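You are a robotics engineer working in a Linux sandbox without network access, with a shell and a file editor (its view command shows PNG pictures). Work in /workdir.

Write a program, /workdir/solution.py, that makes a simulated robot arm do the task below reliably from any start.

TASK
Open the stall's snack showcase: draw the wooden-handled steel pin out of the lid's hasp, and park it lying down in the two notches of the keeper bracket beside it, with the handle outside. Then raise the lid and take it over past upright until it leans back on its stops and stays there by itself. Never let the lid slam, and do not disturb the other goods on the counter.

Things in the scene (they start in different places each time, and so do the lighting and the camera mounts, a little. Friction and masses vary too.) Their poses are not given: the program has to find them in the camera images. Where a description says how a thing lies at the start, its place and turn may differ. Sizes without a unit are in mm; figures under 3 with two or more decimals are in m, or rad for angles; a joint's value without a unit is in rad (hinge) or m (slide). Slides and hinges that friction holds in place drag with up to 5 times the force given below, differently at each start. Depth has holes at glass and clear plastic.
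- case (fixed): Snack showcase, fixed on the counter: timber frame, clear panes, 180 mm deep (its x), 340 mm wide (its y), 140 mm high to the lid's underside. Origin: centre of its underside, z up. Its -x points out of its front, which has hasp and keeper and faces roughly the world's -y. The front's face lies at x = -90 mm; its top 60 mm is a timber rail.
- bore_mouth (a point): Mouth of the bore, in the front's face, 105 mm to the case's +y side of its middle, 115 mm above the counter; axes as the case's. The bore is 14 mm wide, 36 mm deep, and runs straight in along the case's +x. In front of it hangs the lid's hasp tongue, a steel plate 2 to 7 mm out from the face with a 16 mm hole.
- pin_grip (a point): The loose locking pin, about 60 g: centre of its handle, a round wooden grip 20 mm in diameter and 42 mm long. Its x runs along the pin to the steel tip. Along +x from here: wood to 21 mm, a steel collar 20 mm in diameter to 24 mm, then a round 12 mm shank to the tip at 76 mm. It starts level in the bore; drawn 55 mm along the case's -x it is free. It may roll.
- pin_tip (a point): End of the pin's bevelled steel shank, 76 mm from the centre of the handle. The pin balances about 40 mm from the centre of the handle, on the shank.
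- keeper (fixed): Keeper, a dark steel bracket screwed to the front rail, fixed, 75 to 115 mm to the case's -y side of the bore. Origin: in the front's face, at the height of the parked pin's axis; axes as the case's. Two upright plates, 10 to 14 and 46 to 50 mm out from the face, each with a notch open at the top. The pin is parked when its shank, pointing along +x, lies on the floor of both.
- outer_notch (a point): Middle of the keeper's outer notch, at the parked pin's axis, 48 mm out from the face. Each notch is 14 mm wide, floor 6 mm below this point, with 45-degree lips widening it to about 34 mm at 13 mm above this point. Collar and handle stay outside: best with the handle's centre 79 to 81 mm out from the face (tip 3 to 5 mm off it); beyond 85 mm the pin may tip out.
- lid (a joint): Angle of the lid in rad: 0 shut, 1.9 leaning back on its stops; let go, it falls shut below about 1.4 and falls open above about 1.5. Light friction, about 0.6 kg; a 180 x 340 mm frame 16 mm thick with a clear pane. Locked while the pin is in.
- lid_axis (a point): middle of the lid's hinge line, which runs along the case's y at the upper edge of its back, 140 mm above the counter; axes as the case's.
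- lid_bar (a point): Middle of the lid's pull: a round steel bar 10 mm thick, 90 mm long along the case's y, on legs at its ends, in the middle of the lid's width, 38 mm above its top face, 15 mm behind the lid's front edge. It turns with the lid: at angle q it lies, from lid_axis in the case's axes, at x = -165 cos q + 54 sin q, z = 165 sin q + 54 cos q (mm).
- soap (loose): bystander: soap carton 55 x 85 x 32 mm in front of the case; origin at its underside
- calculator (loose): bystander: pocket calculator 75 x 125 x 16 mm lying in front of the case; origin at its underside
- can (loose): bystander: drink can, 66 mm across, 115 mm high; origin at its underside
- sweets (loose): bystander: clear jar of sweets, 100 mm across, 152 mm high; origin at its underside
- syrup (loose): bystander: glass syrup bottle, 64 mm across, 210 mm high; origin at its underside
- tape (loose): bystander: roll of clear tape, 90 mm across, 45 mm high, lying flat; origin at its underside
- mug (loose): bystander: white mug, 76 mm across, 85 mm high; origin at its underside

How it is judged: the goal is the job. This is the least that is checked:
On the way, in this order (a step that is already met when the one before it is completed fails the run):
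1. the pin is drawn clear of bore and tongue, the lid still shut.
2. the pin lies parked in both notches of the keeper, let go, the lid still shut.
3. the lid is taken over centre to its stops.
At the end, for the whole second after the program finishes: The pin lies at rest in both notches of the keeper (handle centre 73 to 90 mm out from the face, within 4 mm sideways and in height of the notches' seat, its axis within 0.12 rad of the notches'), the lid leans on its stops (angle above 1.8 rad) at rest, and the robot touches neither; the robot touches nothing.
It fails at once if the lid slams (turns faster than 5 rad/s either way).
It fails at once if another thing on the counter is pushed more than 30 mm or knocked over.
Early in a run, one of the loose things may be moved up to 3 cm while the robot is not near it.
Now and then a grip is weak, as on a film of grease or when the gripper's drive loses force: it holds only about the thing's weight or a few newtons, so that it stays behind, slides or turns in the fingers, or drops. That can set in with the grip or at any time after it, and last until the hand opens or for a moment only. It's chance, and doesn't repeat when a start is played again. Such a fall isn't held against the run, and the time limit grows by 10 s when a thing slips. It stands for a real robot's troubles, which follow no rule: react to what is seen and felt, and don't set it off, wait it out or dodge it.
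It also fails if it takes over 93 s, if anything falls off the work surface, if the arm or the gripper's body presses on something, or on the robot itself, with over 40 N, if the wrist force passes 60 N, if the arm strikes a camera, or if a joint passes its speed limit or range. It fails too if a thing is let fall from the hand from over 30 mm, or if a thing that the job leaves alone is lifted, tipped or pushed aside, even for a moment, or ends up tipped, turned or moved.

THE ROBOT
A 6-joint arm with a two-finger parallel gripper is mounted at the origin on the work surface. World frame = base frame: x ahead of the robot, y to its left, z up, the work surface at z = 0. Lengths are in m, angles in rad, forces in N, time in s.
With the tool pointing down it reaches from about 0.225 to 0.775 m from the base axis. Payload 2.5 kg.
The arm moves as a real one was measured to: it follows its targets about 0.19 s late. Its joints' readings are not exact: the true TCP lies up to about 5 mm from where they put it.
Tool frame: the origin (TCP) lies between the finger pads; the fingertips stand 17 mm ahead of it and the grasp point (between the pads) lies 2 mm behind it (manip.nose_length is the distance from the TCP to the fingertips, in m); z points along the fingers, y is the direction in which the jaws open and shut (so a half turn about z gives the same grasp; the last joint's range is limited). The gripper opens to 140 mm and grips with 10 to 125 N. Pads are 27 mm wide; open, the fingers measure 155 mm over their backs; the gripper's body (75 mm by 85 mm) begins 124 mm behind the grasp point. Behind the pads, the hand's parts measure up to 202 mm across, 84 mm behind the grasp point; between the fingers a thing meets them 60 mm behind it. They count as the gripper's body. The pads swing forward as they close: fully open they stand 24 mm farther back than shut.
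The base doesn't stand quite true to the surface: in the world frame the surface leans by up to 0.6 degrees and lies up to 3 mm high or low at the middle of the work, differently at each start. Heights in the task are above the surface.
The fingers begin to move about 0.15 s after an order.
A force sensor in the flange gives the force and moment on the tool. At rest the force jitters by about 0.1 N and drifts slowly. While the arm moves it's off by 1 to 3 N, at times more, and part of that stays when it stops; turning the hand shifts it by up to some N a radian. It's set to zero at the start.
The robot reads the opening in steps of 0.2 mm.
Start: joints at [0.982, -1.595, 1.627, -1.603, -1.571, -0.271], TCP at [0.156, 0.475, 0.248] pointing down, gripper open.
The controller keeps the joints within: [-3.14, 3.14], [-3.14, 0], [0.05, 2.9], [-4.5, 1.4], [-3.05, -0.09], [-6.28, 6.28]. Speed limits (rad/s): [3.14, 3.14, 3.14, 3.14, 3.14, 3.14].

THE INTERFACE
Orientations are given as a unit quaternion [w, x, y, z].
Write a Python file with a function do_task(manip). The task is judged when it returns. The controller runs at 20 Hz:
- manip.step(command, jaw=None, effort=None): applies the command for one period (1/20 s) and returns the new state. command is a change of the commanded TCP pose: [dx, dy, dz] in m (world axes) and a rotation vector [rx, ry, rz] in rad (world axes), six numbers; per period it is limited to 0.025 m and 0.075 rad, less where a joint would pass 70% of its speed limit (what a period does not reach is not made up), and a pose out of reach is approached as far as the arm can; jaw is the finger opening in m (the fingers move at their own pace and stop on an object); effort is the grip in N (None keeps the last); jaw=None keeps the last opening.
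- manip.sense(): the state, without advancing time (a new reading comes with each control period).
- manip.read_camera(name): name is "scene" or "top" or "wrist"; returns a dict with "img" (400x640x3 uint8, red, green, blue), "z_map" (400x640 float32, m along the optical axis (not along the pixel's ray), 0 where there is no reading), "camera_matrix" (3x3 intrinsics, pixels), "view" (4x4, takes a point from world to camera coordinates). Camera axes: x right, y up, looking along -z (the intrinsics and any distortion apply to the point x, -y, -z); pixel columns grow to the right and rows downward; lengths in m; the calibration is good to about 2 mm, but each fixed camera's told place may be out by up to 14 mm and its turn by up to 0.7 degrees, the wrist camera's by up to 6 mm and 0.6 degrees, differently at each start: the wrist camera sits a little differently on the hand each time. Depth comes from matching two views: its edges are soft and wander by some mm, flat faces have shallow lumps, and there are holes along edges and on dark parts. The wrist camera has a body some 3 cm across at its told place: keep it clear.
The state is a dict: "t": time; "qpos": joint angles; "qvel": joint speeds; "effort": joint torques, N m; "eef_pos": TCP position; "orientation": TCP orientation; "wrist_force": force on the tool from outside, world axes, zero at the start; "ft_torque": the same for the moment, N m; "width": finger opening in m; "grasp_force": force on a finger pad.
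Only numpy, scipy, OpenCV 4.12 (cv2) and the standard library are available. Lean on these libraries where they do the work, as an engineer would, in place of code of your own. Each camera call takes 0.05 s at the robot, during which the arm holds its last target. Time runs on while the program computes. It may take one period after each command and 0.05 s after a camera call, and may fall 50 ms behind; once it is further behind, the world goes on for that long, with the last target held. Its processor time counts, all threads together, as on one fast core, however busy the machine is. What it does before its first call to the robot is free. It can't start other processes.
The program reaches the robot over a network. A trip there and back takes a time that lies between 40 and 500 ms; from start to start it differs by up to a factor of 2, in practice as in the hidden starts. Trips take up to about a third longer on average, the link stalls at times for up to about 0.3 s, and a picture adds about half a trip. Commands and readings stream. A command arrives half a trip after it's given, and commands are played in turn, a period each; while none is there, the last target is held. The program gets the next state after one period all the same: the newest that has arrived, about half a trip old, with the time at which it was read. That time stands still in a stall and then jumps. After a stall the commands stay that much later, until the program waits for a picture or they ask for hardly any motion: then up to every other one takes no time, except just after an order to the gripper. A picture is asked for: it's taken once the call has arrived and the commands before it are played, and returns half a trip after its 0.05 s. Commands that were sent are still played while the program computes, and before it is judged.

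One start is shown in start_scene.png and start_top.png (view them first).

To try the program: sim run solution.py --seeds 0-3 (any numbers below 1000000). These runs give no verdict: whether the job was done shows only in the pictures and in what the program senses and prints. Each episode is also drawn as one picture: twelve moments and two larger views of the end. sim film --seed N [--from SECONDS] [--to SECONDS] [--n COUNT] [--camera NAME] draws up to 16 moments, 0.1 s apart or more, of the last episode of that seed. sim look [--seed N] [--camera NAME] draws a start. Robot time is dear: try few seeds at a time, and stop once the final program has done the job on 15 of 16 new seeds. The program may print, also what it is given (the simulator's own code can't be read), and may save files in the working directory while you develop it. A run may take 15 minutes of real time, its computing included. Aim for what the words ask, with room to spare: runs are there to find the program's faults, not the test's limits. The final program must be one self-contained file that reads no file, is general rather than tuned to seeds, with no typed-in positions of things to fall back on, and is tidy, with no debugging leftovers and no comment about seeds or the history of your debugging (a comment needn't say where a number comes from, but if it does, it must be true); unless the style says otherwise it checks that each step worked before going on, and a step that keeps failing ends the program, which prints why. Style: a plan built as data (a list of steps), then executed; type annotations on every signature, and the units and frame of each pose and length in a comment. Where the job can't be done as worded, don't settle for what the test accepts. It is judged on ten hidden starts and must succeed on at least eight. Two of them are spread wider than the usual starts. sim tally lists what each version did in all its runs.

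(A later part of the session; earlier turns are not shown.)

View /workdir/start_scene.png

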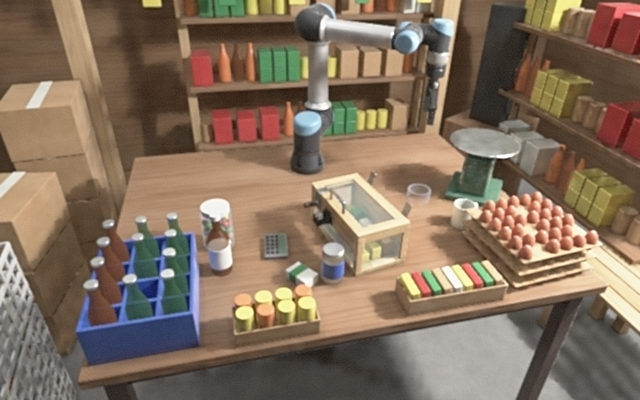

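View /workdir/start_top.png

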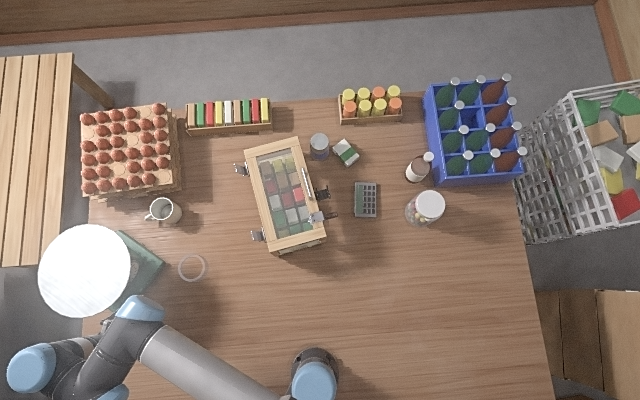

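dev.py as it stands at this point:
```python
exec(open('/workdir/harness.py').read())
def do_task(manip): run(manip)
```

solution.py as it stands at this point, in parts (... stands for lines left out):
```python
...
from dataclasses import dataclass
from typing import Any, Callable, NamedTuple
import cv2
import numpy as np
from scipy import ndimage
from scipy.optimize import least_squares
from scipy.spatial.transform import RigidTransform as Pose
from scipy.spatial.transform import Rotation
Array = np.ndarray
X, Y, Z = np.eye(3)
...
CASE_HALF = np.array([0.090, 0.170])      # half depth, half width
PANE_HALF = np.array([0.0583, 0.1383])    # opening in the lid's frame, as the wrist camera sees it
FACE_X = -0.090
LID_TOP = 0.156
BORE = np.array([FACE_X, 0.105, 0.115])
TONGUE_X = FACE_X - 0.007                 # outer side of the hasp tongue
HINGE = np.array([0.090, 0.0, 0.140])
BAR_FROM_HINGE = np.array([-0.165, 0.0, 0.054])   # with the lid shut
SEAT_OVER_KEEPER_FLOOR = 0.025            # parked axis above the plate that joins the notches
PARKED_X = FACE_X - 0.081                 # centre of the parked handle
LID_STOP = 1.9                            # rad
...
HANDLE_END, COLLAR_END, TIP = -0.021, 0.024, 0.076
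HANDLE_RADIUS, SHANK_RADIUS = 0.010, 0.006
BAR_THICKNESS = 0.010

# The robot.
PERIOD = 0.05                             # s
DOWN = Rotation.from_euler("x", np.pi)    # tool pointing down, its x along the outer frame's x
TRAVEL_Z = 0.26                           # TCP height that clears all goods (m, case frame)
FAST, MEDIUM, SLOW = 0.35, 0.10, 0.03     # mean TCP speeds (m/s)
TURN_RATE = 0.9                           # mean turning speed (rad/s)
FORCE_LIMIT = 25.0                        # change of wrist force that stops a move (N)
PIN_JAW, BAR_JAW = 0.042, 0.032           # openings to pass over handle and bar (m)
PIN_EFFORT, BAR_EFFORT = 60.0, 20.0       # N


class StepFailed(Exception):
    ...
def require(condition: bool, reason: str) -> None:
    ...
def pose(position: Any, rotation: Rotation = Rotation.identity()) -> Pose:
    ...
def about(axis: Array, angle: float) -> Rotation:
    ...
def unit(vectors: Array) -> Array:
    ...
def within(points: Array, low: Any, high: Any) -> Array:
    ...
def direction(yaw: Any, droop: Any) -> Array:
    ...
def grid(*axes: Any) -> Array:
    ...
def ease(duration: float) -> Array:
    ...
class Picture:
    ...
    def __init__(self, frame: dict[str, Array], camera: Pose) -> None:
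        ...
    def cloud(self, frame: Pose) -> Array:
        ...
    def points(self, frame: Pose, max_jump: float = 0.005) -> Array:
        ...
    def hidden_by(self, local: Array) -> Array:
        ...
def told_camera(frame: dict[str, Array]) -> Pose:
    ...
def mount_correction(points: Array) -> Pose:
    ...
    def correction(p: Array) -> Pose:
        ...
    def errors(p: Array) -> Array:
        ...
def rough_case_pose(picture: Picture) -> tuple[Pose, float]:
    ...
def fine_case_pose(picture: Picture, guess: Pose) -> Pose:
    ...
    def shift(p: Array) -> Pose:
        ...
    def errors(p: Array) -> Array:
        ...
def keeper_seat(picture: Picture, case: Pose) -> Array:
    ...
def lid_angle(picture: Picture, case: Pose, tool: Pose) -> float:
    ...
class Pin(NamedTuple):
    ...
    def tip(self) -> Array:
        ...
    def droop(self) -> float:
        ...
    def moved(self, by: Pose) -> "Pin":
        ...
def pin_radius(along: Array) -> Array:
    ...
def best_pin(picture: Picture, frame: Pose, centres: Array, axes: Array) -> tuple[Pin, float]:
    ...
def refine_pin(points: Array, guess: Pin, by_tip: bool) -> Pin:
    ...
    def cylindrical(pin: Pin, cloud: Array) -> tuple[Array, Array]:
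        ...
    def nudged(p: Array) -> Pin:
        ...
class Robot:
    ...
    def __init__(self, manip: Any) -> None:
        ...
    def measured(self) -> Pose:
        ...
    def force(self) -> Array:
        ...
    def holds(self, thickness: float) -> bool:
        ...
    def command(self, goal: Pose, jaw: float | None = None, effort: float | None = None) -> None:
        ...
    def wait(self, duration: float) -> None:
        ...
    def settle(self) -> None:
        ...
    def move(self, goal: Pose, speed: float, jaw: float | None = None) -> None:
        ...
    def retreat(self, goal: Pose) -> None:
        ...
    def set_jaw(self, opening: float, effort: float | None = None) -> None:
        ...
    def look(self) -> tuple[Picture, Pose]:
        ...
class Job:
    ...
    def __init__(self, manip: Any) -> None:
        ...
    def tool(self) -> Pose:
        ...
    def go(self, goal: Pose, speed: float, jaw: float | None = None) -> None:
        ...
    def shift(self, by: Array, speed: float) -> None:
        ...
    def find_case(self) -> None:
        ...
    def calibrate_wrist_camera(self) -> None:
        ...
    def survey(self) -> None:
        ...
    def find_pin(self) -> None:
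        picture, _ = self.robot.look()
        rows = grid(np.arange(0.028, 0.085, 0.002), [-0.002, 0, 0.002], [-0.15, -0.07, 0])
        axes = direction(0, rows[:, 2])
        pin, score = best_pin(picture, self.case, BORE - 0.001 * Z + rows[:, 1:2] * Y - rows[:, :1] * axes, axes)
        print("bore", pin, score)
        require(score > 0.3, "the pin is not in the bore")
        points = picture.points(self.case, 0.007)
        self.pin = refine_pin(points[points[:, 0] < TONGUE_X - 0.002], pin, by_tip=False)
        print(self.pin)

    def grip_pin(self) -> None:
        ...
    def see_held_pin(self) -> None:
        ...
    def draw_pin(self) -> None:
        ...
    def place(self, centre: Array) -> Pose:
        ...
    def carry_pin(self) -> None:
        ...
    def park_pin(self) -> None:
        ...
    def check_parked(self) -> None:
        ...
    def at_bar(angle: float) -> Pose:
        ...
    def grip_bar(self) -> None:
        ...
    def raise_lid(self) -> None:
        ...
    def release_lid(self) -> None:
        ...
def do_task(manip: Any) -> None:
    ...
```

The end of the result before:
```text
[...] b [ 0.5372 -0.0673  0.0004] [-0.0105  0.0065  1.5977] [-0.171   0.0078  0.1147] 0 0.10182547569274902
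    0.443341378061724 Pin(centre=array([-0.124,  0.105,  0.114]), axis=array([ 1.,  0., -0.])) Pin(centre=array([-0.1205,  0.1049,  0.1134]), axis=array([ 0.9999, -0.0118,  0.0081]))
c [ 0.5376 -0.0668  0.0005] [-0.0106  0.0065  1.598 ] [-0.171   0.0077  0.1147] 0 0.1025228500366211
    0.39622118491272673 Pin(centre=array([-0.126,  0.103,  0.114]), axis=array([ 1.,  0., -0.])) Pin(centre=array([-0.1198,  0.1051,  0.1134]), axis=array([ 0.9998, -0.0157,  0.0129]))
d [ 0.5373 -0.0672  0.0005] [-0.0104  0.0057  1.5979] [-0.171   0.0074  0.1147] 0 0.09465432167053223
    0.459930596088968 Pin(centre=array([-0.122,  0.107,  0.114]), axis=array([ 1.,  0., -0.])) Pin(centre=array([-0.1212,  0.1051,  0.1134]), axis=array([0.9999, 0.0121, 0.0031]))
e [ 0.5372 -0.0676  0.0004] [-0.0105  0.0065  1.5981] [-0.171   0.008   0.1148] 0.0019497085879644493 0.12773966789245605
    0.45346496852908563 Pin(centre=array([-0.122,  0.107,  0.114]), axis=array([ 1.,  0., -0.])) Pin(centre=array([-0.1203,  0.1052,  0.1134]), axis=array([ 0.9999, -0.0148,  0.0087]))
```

```bash
cd /workdir; cat > plot.py <<'E'
import pickle,sys,numpy as np
from scipy.spatial.transform import Rotation as R
d=pickle.load(open(f'data/r_{sys.argv[1]}.pkl','rb'));C=d['case'];a,b=float(sys.argv[2]),float(sys.argv[3]);k=int(sys.argv[4]) if len(sys.argv)>4 else 4
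np.set_printoptions(precision=1,suppress=True,linewidth=200,floatmode='fixed')
for c,j,s in d['log'][::k]:
    if a<=s['t']<=b: print('%.2f'%s['t'],(s['eef_pos']-C[:3,3])@C[:3,:3]*1000,'F',s['wrist_force']@C[:3,:3],'M',s['ft_torque']@C[:3,:3]*100,'w %.1f g %.1f'%(s['width']*1000,s['grasp_force']),j if j is not None else '')
E
sim run dev.py --seeds 4; python3 plot.py 0 6 60 5
```

```text
seed 4: ran (7.2 s, 0.19 s of it while the program computed)
  peaks (forces smoothed over 0.04 s; joint_speed as a share of its limit): {'wrist_N': 1.28, 'joint_speed': 0.43}
  printed:
    find_case 0.0
    calibrate_wrist_camera 0.0
    survey the arm did not reach its target
    rec 0 fix [-2.8517 -1.0795 -5.6751] [-0.      0.      0.4207] case [0.5775 0.1075 0.    ] [0.     0.     1.2908] seat [0. 0. 0.]
seed 4 drawn, picture: /workdir/pics/film_5_4.png
1 run
```

```bash
cd /workdir; python3 plot.py 0 0 60 4; python3 -c "
import pickle,numpy as np
d=pickle.load(open('data/r_0.pkl','rb'));c=np.array([l[0] for l in d['log']]);print(np.linalg.norm(c[:,:3],axis=1).max(),np.linalg.norm(c[:,3:],axis=1).max())"
```

```text
0.84 [236.7 506.4 248.2] F [ 0.1 -0.1  0.1] M [-0.4  0.2 -0.3] w 140.0 g 0.0 0.042
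1.02 [236.7 506.4 248.2] F [-0.0  0.1  0.1] M [ 0.2 -1.3 -0.6] w 140.0 g 0.0 0.042
1.23 [233.5 502.9 248.3] F [ 0.9  0.3 -0.3] M [ 6.2 -8.0  0.3] w 117.6 g 0.0 0.042
1.42 [217.0 484.3 249.8] F [ 1.1 -0.4 -0.4] M [ 12.8 -13.5   0.2] w 69.8 g 0.0 0.042
1.63 [173.6 434.9 253.5] F [0.5 1.5 0.4] M [10.9 -9.3  1.2] w 42.0 g 0.0 0.042
1.83 [115.1 368.8 258.2] F [ 1.7 -1.1  0.2] M [ 2.2 -3.7 -0.1] w 42.0 g 0.0 0.042
2.02 [ 55.3 302.3 262.8] F [0.1 1.4 1.0] M [-1.9 -0.4  0.1] w 42.0 g 0.0 0.042
2.23 [-13.9 226.2 267.9] F [-0.3  0.3  1.0] M [-2.1 -0.5  0.0] w 42.0 g 0.0 0.042
2.43 [-79.8 154.9 273.2] F [-0.6 -0.6 -0.1] M [-8.6  6.9  0.6] w 42.0 g 0.0 0.042
2.61 [-124.1  108.2  276.5] F [-1.0 -0.6  0.9] M [-12.6   9.5   0.6] w 42.0 g 0.0 
2.83 [-156.0   75.0  278.6] F [-0.4 -0.9  0.6] M [-13.8  11.2   1.0] w 42.0 g 0.0 
3.01 [-163.3   67.5  273.4] F [ 0.6 -0.2  0.9] M [-4.4  4.9 -0.2] w 42.0 g 0.0 
3.23 [-164.5   66.0  239.9] F [ 0.4 -0.9 -0.2] M [-2.3  1.6  0.1] w 42.0 g 0.0 
3.43 [-164.6   66.2  204.8] F [-0.1 -1.7 -0.8] M [-3.6  0.3  0.3] w 42.0 g 0.0 
3.64 [-164.6   66.4  191.2] F [ 1.0 -0.4 -0.3] M [-4.0 -0.1  1.3] w 42.0 g 0.0 
3.84 [-164.6   66.4  189.4] F [0.2 0.0 0.5] M [-1.0  0.7  0.5] w 42.0 g 0.0 
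3.97 [-164.6   66.4  189.3] F [ 0.3 -0.2  0.3] M [-1.9  1.1  1.1] w 42.0 g 0.0 
4.22 [-164.6   66.4  189.2] F [ 0.2 -0.3  0.4] M [-2.4  0.6 -0.1] w 42.0 g 0.0 
4.42 [-164.6   66.4  189.2] F [ 0.4 -0.3  0.5] M [-2.1  0.8  1.2] w 42.0 g 0.0 
4.62 [-164.6   66.4  189.2] F [0.2 0.0 0.2] M [-1.5  1.4  0.6] w 42.0 g 0.0 
4.81 [-164.6   66.4  189.2] F [ 0.2 -0.2  0.2] M [-1.5 -0.0  1.2] w 42.0 g 0.0 
5.03 [-164.6   66.4  189.2] F [ 0.2 -0.1  0.5] M [-1.7  1.7  0.6] w 42.0 g 0.0 
5.23 [-164.6   66.4  189.2] F [ 0.0 -0.3  0.2] M [-2.5  1.1  0.6] w 42.0 g 0.0 
5.42 [-164.6   66.4  189.2] F [ 0.4 -0.0  0.3] M [-2.4  0.2 -0.5] w 42.0 g 0.0 
5.62 [-164.6   66.4  189.2] F [ 0.4 -0.3  0.5] M [-1.9  0.8  1.9] w 42.0 g 0.0 
0.027449150836665458 0.0016944734623824409
```

```bash
cd /workdir; python3 - <<'E'
s=open('solution.py').read()
s=s.replace("FAST, MEDIUM, SLOW = 0.35, 0.10, 0.03 ","FAST, MEDIUM, SLOW = 0.28, 0.10, 0.03 ")
s=s.replace("""        self.pin = refine_pin(points[points[:, 0] < TONGUE_X - 0.002], pin, by_tip=False)
""","""        self.pin = Pin(refine_pin(points[points[:, 0] < TONGUE_X - 0.002], pin, by_tip=False).centre, X)
""")
open('solution.py','w').write(s)
E
sim run dev.py --seeds 4; python3 plot.py 1 4 60 5
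```

```text
seed 4: ran (34.53 s, 0.92 s of it while the program computed)
  peaks (forces smoothed over 0.04 s; joint_speed as a share of its limit): {'wrist_N': 14.11, 'joint_speed': 0.45}
  printed:
    find_case 0.0
    calibrate_wrist_camera 0.0
    survey 4.4833
    bore Pin(centre=array([-0.122,  0.105,  0.114]), axis=array([ 1.,  0., -0.])) 0.453762627920997
    Pin(centre=array([-0.1192,  0.1054,  0.1134]), axis=array([1., 0., 0.]))
    find_pin 5.1167
    grip_pin 7.7167
    held Pin(centre=array([0.009, 0.   , 0.   ]), axis=array([ 1.,  0., -0.])) 0.7455882606189632 Pin(centre=array([0.0078, 0.0002, 0.0009]), axis=array([ 1.    , -0.0013, -0.0098])) Pin(centre=array([-0.1782,  0.1052,  0.1132]), axis=array([1.    , 0.0013, 0.0098]))
    draw_pin 10.05
    held Pin(centre=array([0.009, 0.   , 0.   ]), axis=array([ 1.,  0., -0.])) 0.7932586810371143 Pin(centre=array([0.0078, 0.0002, 0.001 ]), axis=array([ 0.9999, -0.0019, -0.0113])) Pin(centre=array([-0.175 ,  0.0056,  0.1426]), axis=array([1.    , 0.0019, 0.0015]))
    carry_pin 12.4583
    held Pin(centre=array([0.006, 0.   , 0.003]), axis=array([ 0.9988,  0.    , -0.05  ])) 0.7112215536315981 Pin(centre=array([0.0085, 0.0003, 0.001 ]), axis=array([ 0.9999, -0.006 , -0.0111])) Pin(centre=array([-0.1703,  0.0055,  0.1147]), axis=array([ 1.    ,  0.006 , -0.0002]))
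    park_pin 16.3
    parked 0.8121454078799425 Pin(centre=array([-0.1667,  0.0055,  0.1123]), axis=array([0.9999, 0.0049, 0.0098])) [-0.171   0.0057  0.1148]
    check_parked 16.9667
    lid -0.0024981185219121738
    grip_bar 22.7583
    raise_lid 28.6167
    release_lid the arm did not reach its target
    rec 1 fix [-2.8318 -1.1095 -5.6644] [ 0.     -0.      0.4685] case [0.5834 0.1011 0.0064] [0.0012 0.0089 1.3219] seat [-0.171   0.0057  0.1148]
seed 4 drawn, picture: /workdir/pics/film_6_4.png
1 run
4.22 [-170.1   68.0  185.6] F [-0.0 -0.8 -0.1] M [-2.6  0.6  0.2] w 42.0 g 0.0 
4.48 [-170.1   67.9  182.2] F [-0.1 -0.1  0.2] M [-1.6  1.8  0.4] w 42.0 g 0.0 
5.70 [-170.1   67.9  182.0] F [-0.0 -0.4  0.4] M [-2.8  1.4 -0.2] w 42.0 g 0.0 0.042
5.95 [-163.3   72.6  179.6] F [-1.7 -0.8 -0.1] M [-11.9  16.6  -0.5] w 42.0 g 0.0 0.042
6.19 [-130.8   95.3  168.3] F [0.9 1.0 0.1] M [  5.3 -12.4   0.4] w 42.0 g 0.0 
6.46 [-118.1  104.4  154.3] F [-0.3  0.2  0.3] M [-1.8 -3.7  0.7] w 42.0 g 0.0 
6.69 [-117.3  105.2  125.5] F [-0.2 -0.5 -0.7] M [-2.4  0.1  0.9] w 42.0 g 0.0 
6.96 [-117.2  105.4  114.3] F [-0.1 -0.5  0.5] M [-3.1  0.3  0.3] w 42.0 g 0.0 
7.20 [-117.2  105.3  113.5] F [-0.1 -0.5  0.5] M [-2.6  1.0  1.5] w 42.0 g 0.0 
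7.41 [-117.2  105.3  113.5] F [-0.0 -0.5  0.3] M [-2.4  0.3  0.4] w 42.0 g 0.0 
7.72 [-117.2  105.2  113.6] F [-0.2 -0.9  1.1] M [-25.3   1.8  -1.3] w 16.6 g 59.7 
7.96 [-117.2  105.3  113.5] F [ 0.1 -0.7  0.3] M [-14.9  -0.3  -0.9] w 19.8 g 1.8 
8.20 [-117.2  105.3  113.8] F [ 0.1 -1.0 -0.0] M [-14.5  -2.6  -1.2] w 19.8 g 1.8 
8.46 [-117.8  105.3  114.1] F [ 0.5 -0.5  0.2] M [-14.3  -9.1  -0.3] w 19.8 g 1.8 
8.71 [-123.8  105.3  114.2] F [ 0.8 -0.7  0.1] M [-13.2  -8.6  -0.3] w 19.8 g 1.8 
8.91 [-133.3  105.2  114.2] F [ 1.6 -0.7  1.3] M [ -7.8 -20.2  -1.3] w 16.2 g 64.6 
9.21 [-152.7  105.3  114.2] F [ 0.9 -0.2  0.9] M [-2.1 -9.6  1.1] w 16.2 g 64.6 
9.45 [-168.3  105.3  114.1] F [ 0.4 -0.5 -0.2] M [-2.8  0.0  0.4] w 16.2 g 64.5 
9.70 [-180.4  105.3  114.1] F [ 0.1 -0.2 -0.3] M [-3.0  4.1  0.6] w 16.2 g 64.5 
9.97 [-185.5  105.4  114.1] F [-0.1 -0.6 -0.5] M [-3.0  4.1  1.3] w 16.2 g 64.5 
10.72 [-186.0  105.4  114.1] F [ 0.2 -0.2 -0.6] M [-2.5  2.2 -0.1] w 16.2 g 64.5 
10.95 [-186.0  105.6  117.5] F [ 0.4 -0.7 -1.7] M [-1.6  3.4  0.7] w 16.2 g 64.5 
11.22 [-186.0  104.6  139.7] F [ 0.1  0.3 -0.1] M [ 3.1  1.1 -0.1] w 16.2 g 64.5 
11.46 [-185.5   92.4  143.5] F [ 0.5  0.2 -0.6] M [ 4.9  1.2 -0.1] w 16.2 g 64.5 
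11.71 [-184.6   62.8  143.9] F [ 0.8 -0.0 -0.8] M [ 1.0  1.6 -0.5] w 16.2 g 64.5 
11.95 [-183.6   30.6  143.9] F [-0.2 -0.1  0.5] M [-6.8  0.4 -0.9] w 16.2 g 64.5 
12.22 [-182.9    9.0  143.7] F [ 0.4 -0.2 -0.8] M [-8.2  0.0  0.1] w 16.2 g 64.5 
12.46 [-182.7    6.0  143.7] F [ 0.1 -0.1 -0.5] M [-2.6  0.4 -0.8] w 16.2 g 64.5 
13.13 [-182.7    5.7  143.7] F [-0.1  0.1 -0.5] M [-2.2  0.5 -0.2] w 16.2 g 64.5 
13.38 [-181.7    5.7  140.5] F [ 0.7  0.6 -0.2] M [-2.2  0.1  0.4] w 16.2 g 64.5 
13.62 [-179.4    5.8  133.7] F [ 0.3  0.1 -0.6] M [-2.3 -0.7  1.0] w 16.2 g 64.5 
13.88 [-178.8    5.7  130.7] F [ 0.2 -0.3 -0.2] M [-2.5  0.6  1.6] w 16.2 g 64.5 
14.13 [-178.8    5.7  126.6] F [ 0.4 -0.4  0.0] M [-1.7  1.2  0.9] w 16.2 g 64.5 
14.38 [-178.8    5.7  121.3] F [ 0.1 -0.1  0.0] M [-2.8  0.8  0.7] w 16.2 g 64.5 
14.63 [-178.8    5.7  117.1] F [ 0.3 -0.2  0.2] M [-3.3  1.1 -0.3] w 16.2 g 64.5 
15.32 [-178.8    5.8  115.8] F [-0.1 -0.2 -0.3] M [-3.1  0.5  0.0] w 16.2 g 64.5 
15.57 [-178.8    5.8  115.8] F [-0.1 -0.3  0.0] M [-0.9  1.4  0.2] w 17.3 g 47.2 
15.79 [-178.8    5.7  115.8] F [-0.0 -0.1  0.8] M [-2.8 -2.5  0.1] w 42.0 g 0.0 
15.98 [-178.7    5.7  115.8] F [-0.0 -0.5  0.6] M [-4.2 -2.4  0.9] w 42.0 g 0.0 
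16.30 [-178.7    5.8  128.8] F [-0.6 -0.1 -1.3] M [-1.1 -2.6 -0.5] w 42.0 g 0.0 
16.54 [-178.8    5.4  158.6] F [-1.1 -0.7  0.2] M [-2.7 -2.7 -0.1] w 42.0 g 0.0 
16.80 [-178.7    5.6  174.4] F [-0.2 -0.3  0.1] M [-1.9 -3.6 -0.4] w 42.0 g 0.0 
17.48 [-178.8    5.7  175.8] F [-0.2 -0.1 -0.1] M [-2.5 -3.2  0.5] w 42.0 g 0.0 
17.74 [-178.8    5.8  176.8] F [-0.0 -0.7 -1.1] M [-2.9 -3.4 -0.2] w 42.0 g 0.0 
18.00 [-178.8    5.5  203.2] F [ 0.7 -0.7 -0.9] M [-2.4 -3.3  0.8] w 42.0 g 0.0 0.032
18.24 [-178.4    5.5  227.2] F [-0.4 -0.6 -0.2] M [-0.7 -3.1  0.9] w 32.6 g 0.0 0.032
18.50 [-174.5    5.4  230.1] F [-0.0  0.4 -0.1] M [-6.6  3.9  0.3] w 31.9 g 0.0 0.032
18.74 [-166.4    4.8  230.7] F [ 0.3 -0.0 -0.1] M [-20.0  21.1  -0.3] w 31.9 g 0.0 0.032
19.00 [-154.2    3.9  231.2] F [0.6 0.2 1.1] M [-30.5  47.9  -0.4] w 31.9 g 0.0 0.032
19.20 [-143.6    3.2  231.9] F [-0.1  0.0  0.2] M [-32.9  72.7  -2.1] w 31.9 g 0.0 0.032
19.50 [-128.5    1.7  233.3] F [0.4 0.4 0.3] M [-21.4 102.1  -1.9] w 31.9 g 0.0 0.032
19.75 [-119.1    0.7  234.2] F [ 1.1  1.0 -0.2] M [ -7.5 120.0  -0.2] w 31.9 g 0.0 
20.00 [-114.2    0.2  234.8] F [1.5 0.1 0.6] M [  0.3 127.3   1.0] w 31.9 g 0.0 
20.25 [-113.3    0.0  235.0] F [1.6 0.4 0.8] M [  0.4 127.1  -0.4] w 31.9 g 0.0 
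20.82 [-113.2   -0.0  235.0] F [1.8 0.2 0.4] M [ -0.5 126.6  -1.3] w 31.9 g 0.0 
21.05 [-112.1   -0.1  233.9] F [1.3 0.3 0.8] M [  0.7 126.2  -0.7] w 31.9 g 0.0 
21.31 [-102.3   -0.1  223.5] F [ 2.0 -0.2  1.4] M [  0.3 127.2  -0.4] w 31.9 g 0.0 
21.57 [-86.5  -0.1 206.6] F [1.8 1.2 1.2] M [  0.4 124.8  -0.8] w 31.9 g 0.0 
21.82 [-74.7   0.0 194.2] F [2.1 0.4 0.6] M [ -0.5 124.6  -0.6] w 31.9 g 0.0 
22.05 [-72.3   0.0 191.7] F [2.1 0.1 1.2] M [ -0.2 125.4  -1.7] w 31.9 g 0.0 
22.32 [-72.2  -0.0 191.6] F [1.7 0.4 1.2] M [ -0.1 125.2  -2.3] w 31.9 g 0.0 
22.56 [-72.2  -0.0 191.5] F [1.8 0.4 1.0] M [ -0.3 125.1  -0.3] w 16.0 g 0.0 
22.81 [-72.7  -0.0 191.2] F [-3.5  0.5 -1.4] M [ -4.8 300.3  12.6] w 8.7 g 22.5 
23.07 [-72.7   0.0 191.2] F [-3.2  0.2 -1.7] M [ -5.7 304.1  11.2] w 8.7 g 22.5 
23.27 [-72.5   0.0 191.7] F [-3.5  0.1 -1.8] M [ -5.9 315.9  10.7] w 8.7 g 22.4 
23.57 [-71.2   0.0 195.8] F [-3.8 -0.2 -3.0] M [ -8.9 322.8   9.4] w 8.7 g 22.4 
23.82 [-68.8   0.0 202.0] F [-3.8 -0.5 -2.5] M [-13.4 336.8   5.4] w 8.7 g 22.4 
24.07 [-64.7  -0.0 211.7] F [-4.7 -0.3 -1.4] M [ -7.1 352.9  10.6] w 8.7 g 22.5 
24.32 [-58.9  -0.1 223.0] F [-6.4  0.7 -0.3] M [ 13.9 371.6  25.6] w 8.7 g 22.6 
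24.56 [-50.9  -0.1 236.0] F [-8.8  2.7  1.0] M [ 53.1 409.7  47.8] w 8.7 g 22.7 
24.81 [-39.9  -0.2 250.4] F [-10.5   2.7   5.1] M [ 75.2 391.3  55.0] w 8.7 g 22.9 
25.07 [-25.3  -0.3 265.4] F [-8.8  1.4  4.2] M [ 55.1 340.9  38.9] w 8.7 g 23.0 
25.29 [-10.4  -0.3 277.4] F [-6.1  0.9  5.3] M [ 31.4 297.3  23.1] w 8.7 g 23.0 
25.54 [  8.6  -0.4 289.2] F [-5.4 -0.6  4.1] M [ -5.1 243.0   4.5] w 8.7 g 22.9 
25.82 [ 31.9  -0.5 299.6] F [-3.1 -1.7  4.0] M [-39.0 193.4  -3.1] w 8.7 g 22.9 
25.98 [ 46.8  -0.5 304.3] F [-1.6 -1.4  4.7] M [-57.8 164.6  -5.5] w 8.7 g 23.0 
26.29 [ 74.2  -0.6 309.1] F [-0.3 -2.3  2.7] M [-92.9 118.7  -4.2] w 8.7 g 23.0 
26.55 [ 96.1  -0.7 309.7] F [ 0.5 -3.3  3.0] M [-110.5   82.3    1.9] w 8.7 g 23.1 
26.77 [114.1  -0.7 308.0] F [ 1.5 -4.7  1.4] M [-127.4   53.3    8.3] w 8.7 g 23.2 
27.04 [134.8  -0.8 303.8] F [ 2.3 -4.4  1.9] M [-145.5   21.6   19.2] w 8.7 g 23.3 
27.29 [150.8  -0.8 298.5] F [ 3.2 -4.8  1.6] M [-159.6   -2.7   29.8] w 8.7 g 23.3 
27.57 [165.2  -0.8 292.3] F [ 2.9 -5.2  1.4] M [-171.1  -22.6   42.3] w 8.7 g 23.4 
27.82 [175.3  -0.8 286.8] F [ 2.8 -5.7  1.5] M [-179.2  -37.7   52.5] w 8.7 g 23.4 
28.04 [181.4  -0.8 283.1] F [ 3.7 -5.6  0.6] M [-181.9  -53.3   57.3] w 8.7 g 23.5 
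28.32 [186.0  -0.8 280.1] F [ 3.3 -6.6  0.8] M [-187.0  -59.5   61.7] w 8.7 g 23.6 
28.57 [187.3  -0.8 279.3] F [ 3.6 -6.2  1.2] M [-187.0  -58.5   62.5] w 8.7 g 23.6 
28.82 [187.3  -0.8 279.2] F [ 3.9 -6.8  0.8] M [-195.1  -61.3   66.5] w 8.7 g 23.6 0.012100813061875578
29.05 [187.7  -0.2 278.9] F [ 4.3 -1.1 -0.6] M [ -39.1 -116.2    9.5] w 10.5 g 0.7 0.01927922088455746
29.31 [189.0   0.0 277.9] F [ 2.5 -0.5 -0.6] M [ -6.8 -78.7   0.1] w 16.0 g 0.3 0.027465637775217204
29.54 [190.6  -0.0 276.8] F [ 3.3  0.2 -0.5] M [  0.0 -74.4  -4.0] w 22.6 g 0.0 0.03186457174654651
29.82 [192.5   0.0 275.4] F [ 3.2  0.0 -0.4] M [ -0.2 -76.8  -3.0] w 30.6 g 0.0 
30.07 [193.0  -0.0 275.0] F [ 3.1  0.3 -0.4] M [ -1.7 -76.2  -2.5] w 31.9 g 0.0 
30.32 [195.2  -0.1 280.8] F [ 3.8  0.5 -1.7] M [  0.2 -78.1  -4.1] w 31.9 g 0.0 
30.55 [200.9   2.4 301.7] F [ 3.5  0.5 -1.2] M [ -3.8 -80.4  -3.1] w 31.9 g 0.0 
30.81 [200.5  12.2 319.6] F [2.8 0.4 0.6] M [  4.6 -73.8  -5.8] w 31.9 g 0.0 
31.07 [200.3  14.3 323.2] F [ 3.5  0.2 -1.1] M [  1.7 -75.2  -4.2] w 31.9 g 0.0 
31.31 [200.3  14.5 323.4] F [ 3.1  0.3 -1.1] M [  1.7 -75.3  -4.5] w 31.9 g 0.0 
31.57 [200.2  14.5 323.4] F [ 3.4  0.2 -1.0] M [  1.6 -76.2  -4.0] w 31.9 g 0.0 
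31.82 [200.2  14.5 323.4] F [ 3.4 -0.0 -1.0] M [  1.7 -75.8  -3.7] w 31.9 g 0.0 
32.07 [200.3  14.5 323.4] F [ 3.4  0.1 -1.2] M [  1.7 -75.4  -3.7] w 31.9 g 0.0 
32.30 [200.2  14.5 323.5] F [ 3.3 -0.1 -1.2] M [  1.6 -76.7  -3.5] w 31.9 g 0.0 
32.57 [200.2  14.5 323.4] F [ 3.3  0.4 -1.1] M [  1.6 -76.1  -3.2] w 31.9 g 0.0 
32.81 [200.2  14.5 323.4] F [ 3.2  0.2 -1.1] M [  1.6 -75.7  -3.2] w 31.9 g 0.0
```

View /workdir/pics/film_6_4.png

```bash
cd /workdir; python3 plot.py 1 7.3 9.1 1;  python3 plot.py 1 22.3 23 1; python3 -c "
import pickle,numpy as np,cv2
np.set_printoptions(precision=3,suppress=True,linewidth=200)
d=pickle.load(open('data/r_1.pkl','rb'))
for c,j,s in d['log'][::10]:
  if s['t']>22:print(s['t'],s['qpos'],s['eef_pos'])
ims=[cv2.resize(p[1]['img'][60:290,220:460,::-1],None,fx=2.6,fy=2.6,interpolation=cv2.INTER_CUBIC) for p in d['pics'][3:9]]
cv2.imwrite('a0.png',np.vstack([np.hstack(ims[:3]),np.hstack(ims[3:])]))"
```

View /workdir/a0.png

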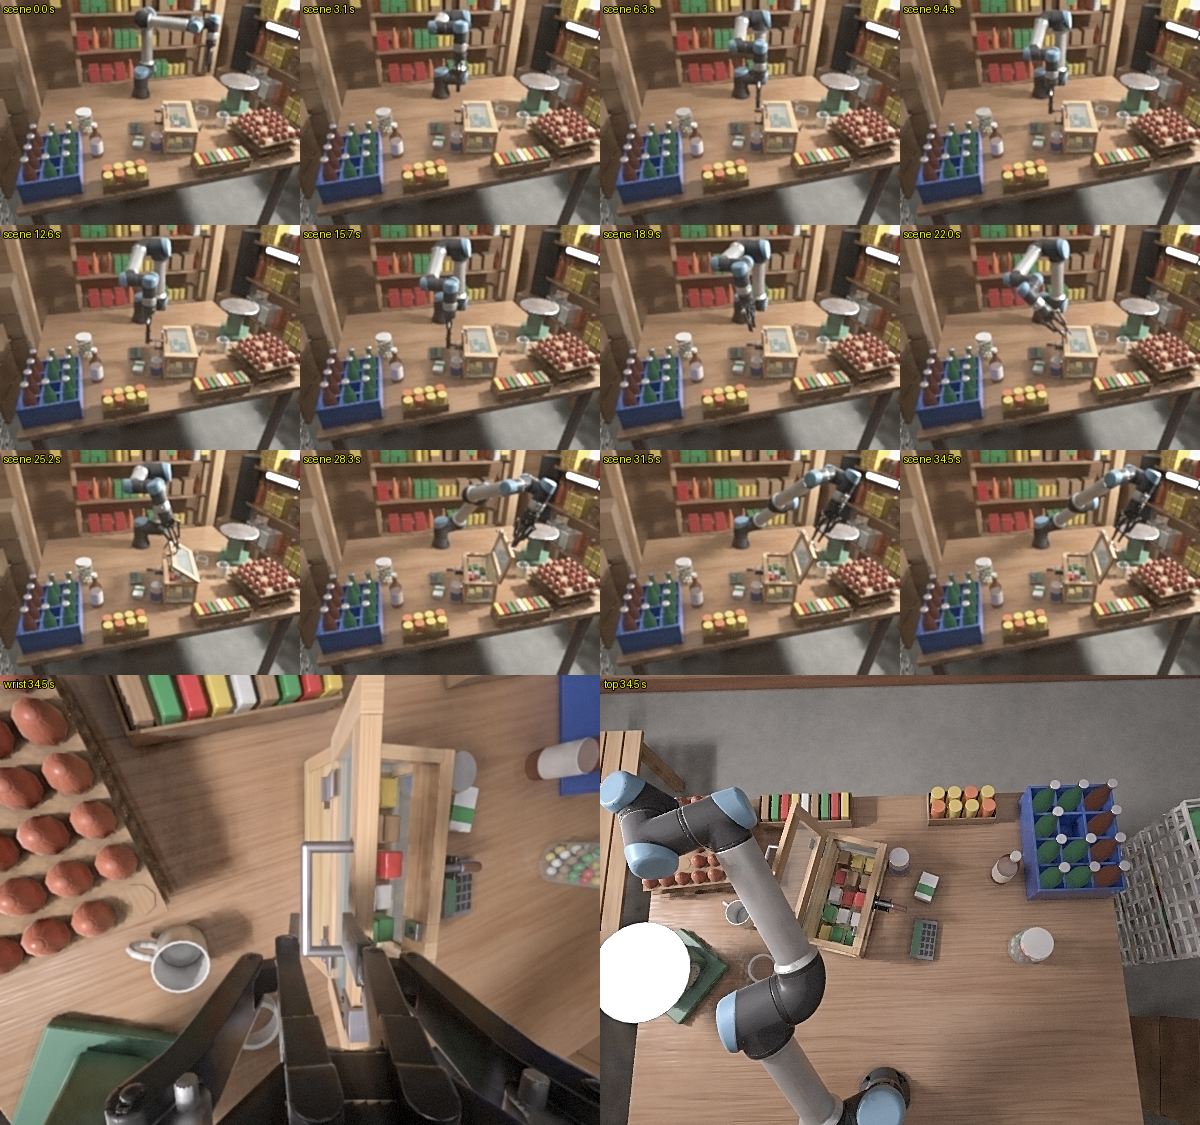

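```text
7.34 [-117.2  105.3  113.5] F [ 0.2 -0.4  0.7] M [-3.3  0.0  0.2] w 42.0 g 0.0 
7.36 [-117.2  105.4  113.4] F [-0.0 -0.4  0.4] M [-1.7 -0.1  0.5] w 42.0 g 0.0 
7.41 [-117.2  105.3  113.5] F [-0.0 -0.5  0.3] M [-2.4  0.3  0.4] w 42.0 g 0.0 
7.51 [-117.2  105.3  113.5] F [ 0.3 -0.6  0.1] M [-3.3 -0.2  0.6] w 21.7 g 0.0 
7.57 [-117.2  105.2  113.6] F [ 0.1 -0.6  2.8] M [-3.7 -6.2  1.6] w 16.6 g 59.9 
7.62 [-117.1  105.2  113.6] F [-0.2 -0.7  2.3] M [-8.6 -5.2  0.7] w 16.6 g 59.9 
7.66 [-117.2  105.1  113.6] F [ 0.0 -0.7  2.7] M [-9.5 -5.5 -0.6] w 16.6 g 59.9 
7.72 [-117.2  105.2  113.6] F [-0.2 -0.9  1.1] M [-25.3   1.8  -1.3] w 16.6 g 59.7 
7.76 [-117.2  105.2  113.6] F [-0.1 -1.5  0.9] M [-25.7  -0.9  -0.7] w 16.6 g 59.7 
7.81 [-117.2  105.3  113.5] F [-0.0 -0.9 -0.1] M [-15.7  -0.6   0.4] w 19.2 g 12.5 
7.85 [-117.2  105.3  113.5] F [ 0.1 -1.1  0.4] M [-15.8  -0.6  -1.3] w 19.8 g 3.3 
7.91 [-117.2  105.3  113.5] F [ 0.1 -0.8  0.2] M [-15.5  -1.1  -0.7] w 19.8 g 2.0 
7.96 [-117.2  105.3  113.5] F [ 0.1 -0.7  0.3] M [-14.9  -0.3  -0.9] w 19.8 g 1.8 
8.02 [-117.2  105.3  113.5] F [-0.1 -1.0  0.3] M [-15.8  -0.8  -0.1] w 19.8 g 1.8 
8.05 [-117.2  105.3  113.5] F [ 0.2 -1.2  0.2] M [-16.5  -1.1   0.6] w 19.8 g 1.8 
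8.10 [-117.2  105.3  113.6] F [ 0.0 -0.9  0.3] M [-16.7  -0.7  -0.4] w 19.8 g 1.8 
8.15 [-117.2  105.3  113.7] F [-0.0 -0.8  0.2] M [-15.2  -1.8  -1.0] w 19.8 g 1.8 
8.20 [-117.2  105.3  113.8] F [ 0.1 -1.0 -0.0] M [-14.5  -2.6  -1.2] w 19.8 g 1.8 
8.24 [-117.2  105.3  113.9] F [ 0.2 -1.0 -0.0] M [-14.6  -1.3   0.0] w 19.8 g 1.8 
8.29 [-117.2  105.3  114.0] F [ 0.1 -0.7  0.0] M [-13.9  -1.1  -0.3] w 19.8 g 1.8 
8.32 [-117.2  105.3  114.0] F [ 0.7 -0.9 -0.4] M [-13.2  -1.7  -1.1] w 19.8 g 1.8 
8.37 [-117.3  105.3  114.0] F [ 0.5 -1.0 -0.1] M [-15.3  -4.5  -0.5] w 19.8 g 1.8 
8.46 [-117.8  105.3  114.1] F [ 0.5 -0.5  0.2] M [-14.3  -9.1  -0.3] w 19.8 g 1.8 
8.51 [-118.4  105.3  114.1] F [ 0.8 -0.4 -0.2] M [-13.6  -9.1  -0.5] w 19.8 g 1.8 
8.56 [-119.4  105.3  114.1] F [ 0.5 -0.4 -0.2] M [-13.6  -8.8  -0.7] w 19.8 g 1.8 
8.61 [-120.6  105.3  114.2] F [ 0.3 -0.8 -0.2] M [-13.7  -9.2  -0.6] w 19.8 g 1.8 
8.66 [-122.1  105.3  114.2] F [ 0.4 -1.1  0.2] M [-13.0  -7.7  -1.9] w 19.8 g 1.8 
8.71 [-123.8  105.3  114.2] F [ 0.8 -0.7  0.1] M [-13.2  -8.6  -0.3] w 19.8 g 1.8 
8.75 [-125.4  105.3  114.2] F [ 0.9 -0.6 -0.6] M [-12.5  -8.4  -1.4] w 19.8 g 1.8 
8.78 [-126.9  105.3  114.2] F [ 1.2 -0.8  0.4] M [-12.6  -8.3  -1.3] w 19.8 g 1.8 
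8.83 [-129.3  105.3  114.2] F [ 1.0 -0.3 -0.1] M [-10.7  -7.1  -0.1] w 19.8 g 1.8 
8.86 [-130.6  105.3  114.2] F [ 1.1 -0.5  1.1] M [-17.3 -34.3  -3.0] w 16.9 g 45.1 
8.91 [-133.3  105.2  114.2] F [ 1.6 -0.7  1.3] M [ -7.8 -20.2  -1.3] w 16.2 g 64.6 
9.00 [-138.8  105.3  114.2] F [ 0.8 -0.8  0.2] M [ -4.3 -17.7  -0.2] w 16.2 g 64.6 
9.05 [-142.0  105.2  114.2] F [0.8 0.5 1.0] M [ -1.9 -14.5   0.4] w 16.2 g 64.6 
9.10 [-145.3  105.2  114.2] F [ 0.6 -0.7  1.1] M [ -2.4 -12.1   0.7] w 16.2 g 64.6 
22.32 [-72.2  -0.0 191.6] F [1.7 0.4 1.2] M [ -0.1 125.2  -2.3] w 31.9 g 0.0 
22.36 [-72.2  -0.0 191.5] F [1.9 0.0 1.1] M [  0.2 125.1  -0.9] w 31.9 g 0.0 
22.43 [-72.1  -0.0 191.5] F [ 1.8 -0.0  0.9] M [ -0.6 124.8  -2.2] w 31.9 g 0.0 
22.47 [-72.1  -0.0 191.5] F [1.8 0.1 1.0] M [  0.7 124.9  -1.4] w 31.9 g 0.0 
22.52 [-72.1  -0.0 191.5] F [1.9 0.0 1.0] M [ -1.0 124.8  -2.1] w 26.0 g 0.0 
22.56 [-72.2  -0.0 191.5] F [1.8 0.4 1.0] M [ -0.3 125.1  -0.3] w 16.0 g 0.0 
22.62 [-72.7  -0.0 191.2] F [-2.7  0.5 -0.2] M [ -8.2 279.6  10.0] w 8.7 g 22.5 
22.68 [-72.7   0.0 191.2] F [-3.4  0.2 -1.4] M [ -5.1 304.1  12.4] w 8.7 g 22.5 
22.73 [-72.7  -0.0 191.2] F [-3.3  0.2 -1.2] M [ -5.5 302.2  12.5] w 8.7 g 22.5 
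22.76 [-72.7   0.0 191.2] F [-3.4  0.6 -1.5] M [ -5.9 301.7  12.0] w 8.7 g 22.5 
22.81 [-72.7  -0.0 191.2] F [-3.5  0.5 -1.4] M [ -4.8 300.3  12.6] w 8.7 g 22.5 
22.86 [-72.7   0.0 191.1] F [-3.3  0.3 -1.5] M [ -5.2 300.6  12.0] w 8.7 g 22.5 
22.92 [-72.7   0.0 191.2] F [-3.3  0.3 -1.3] M [ -5.3 302.0  12.4] w 8.7 g 22.5 
22.97 [-72.7  -0.0 191.2] F [-3.2  0.3 -1.2] M [ -5.0 300.8  13.1] w 8.7 g 22.5 
22.05 [-0.589 -1.439  1.736 -1.572 -0.883 -0.446] [0.566 0.033 0.199]
22.5583 [-0.589 -1.438  1.736 -1.573 -0.882 -0.446] [0.566 0.033 0.199]
23.0667 [-0.589 -1.438  1.736 -1.573 -0.884 -0.446] [0.566 0.032 0.198]
23.575 [-0.579 -1.445  1.726 -1.573 -0.896 -0.427] [0.567 0.034 0.203]
24.075 [-0.54  -1.464  1.689 -1.574 -0.941 -0.362] [0.568 0.04  0.219]
24.5583 [-0.467 -1.483  1.621 -1.571 -1.019 -0.256] [0.572 0.054 0.243]
25.0667 [-0.348 -1.479  1.512 -1.557 -1.137 -0.109] [0.578 0.079 0.272]
25.5417 [-0.206 -1.438  1.38  -1.525 -1.274  0.045] [0.587 0.112 0.296]
25.9833 [-0.061 -1.362  1.23  -1.469 -1.414  0.191] [0.596 0.149 0.31 ]
26.55 [ 0.105 -1.227  1.024 -1.364 -1.578  0.355] [0.609 0.197 0.315]
27.0417 [ 0.22  -1.092  0.836 -1.252 -1.695  0.473] [0.618 0.234 0.309]
27.5667 [ 0.302 -0.958  0.655 -1.137 -1.782  0.565] [0.626 0.263 0.297]
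28.0417 [ 0.343 -0.869  0.534 -1.058 -1.828  0.616] [0.63  0.279 0.288]
28.5667 [ 0.358 -0.833  0.482 -1.025 -1.845  0.634] [0.631 0.285 0.284]
29.05 [ 0.359 -0.831  0.48  -1.022 -1.845  0.635] [0.631 0.285 0.284]
29.5417 [ 0.366 -0.812  0.452 -1.003 -1.853  0.644] [0.631 0.288 0.282]
30.0667 [ 0.372 -0.794  0.426 -0.987 -1.86   0.652] [0.632 0.291 0.28 ]
30.55 [ 0.383 -0.668  0.11  -0.799 -1.858  0.662] [0.632 0.299 0.306]
31.0667 [ 0.392 -0.671  0.051 -0.752 -1.857  0.666] [0.62  0.301 0.328]
31.5667 [ 0.392 -0.671  0.051 -0.752 -1.857  0.666] [0.62  0.301 0.328]
32.0667 [ 0.392 -0.671  0.051 -0.752 -1.857  0.666] [0.62  0.301 0.328]
32.5667 [ 0.392 -0.671  0.051 -0.752 -1.857  0.666] [0.62  0.301 0.328]
```

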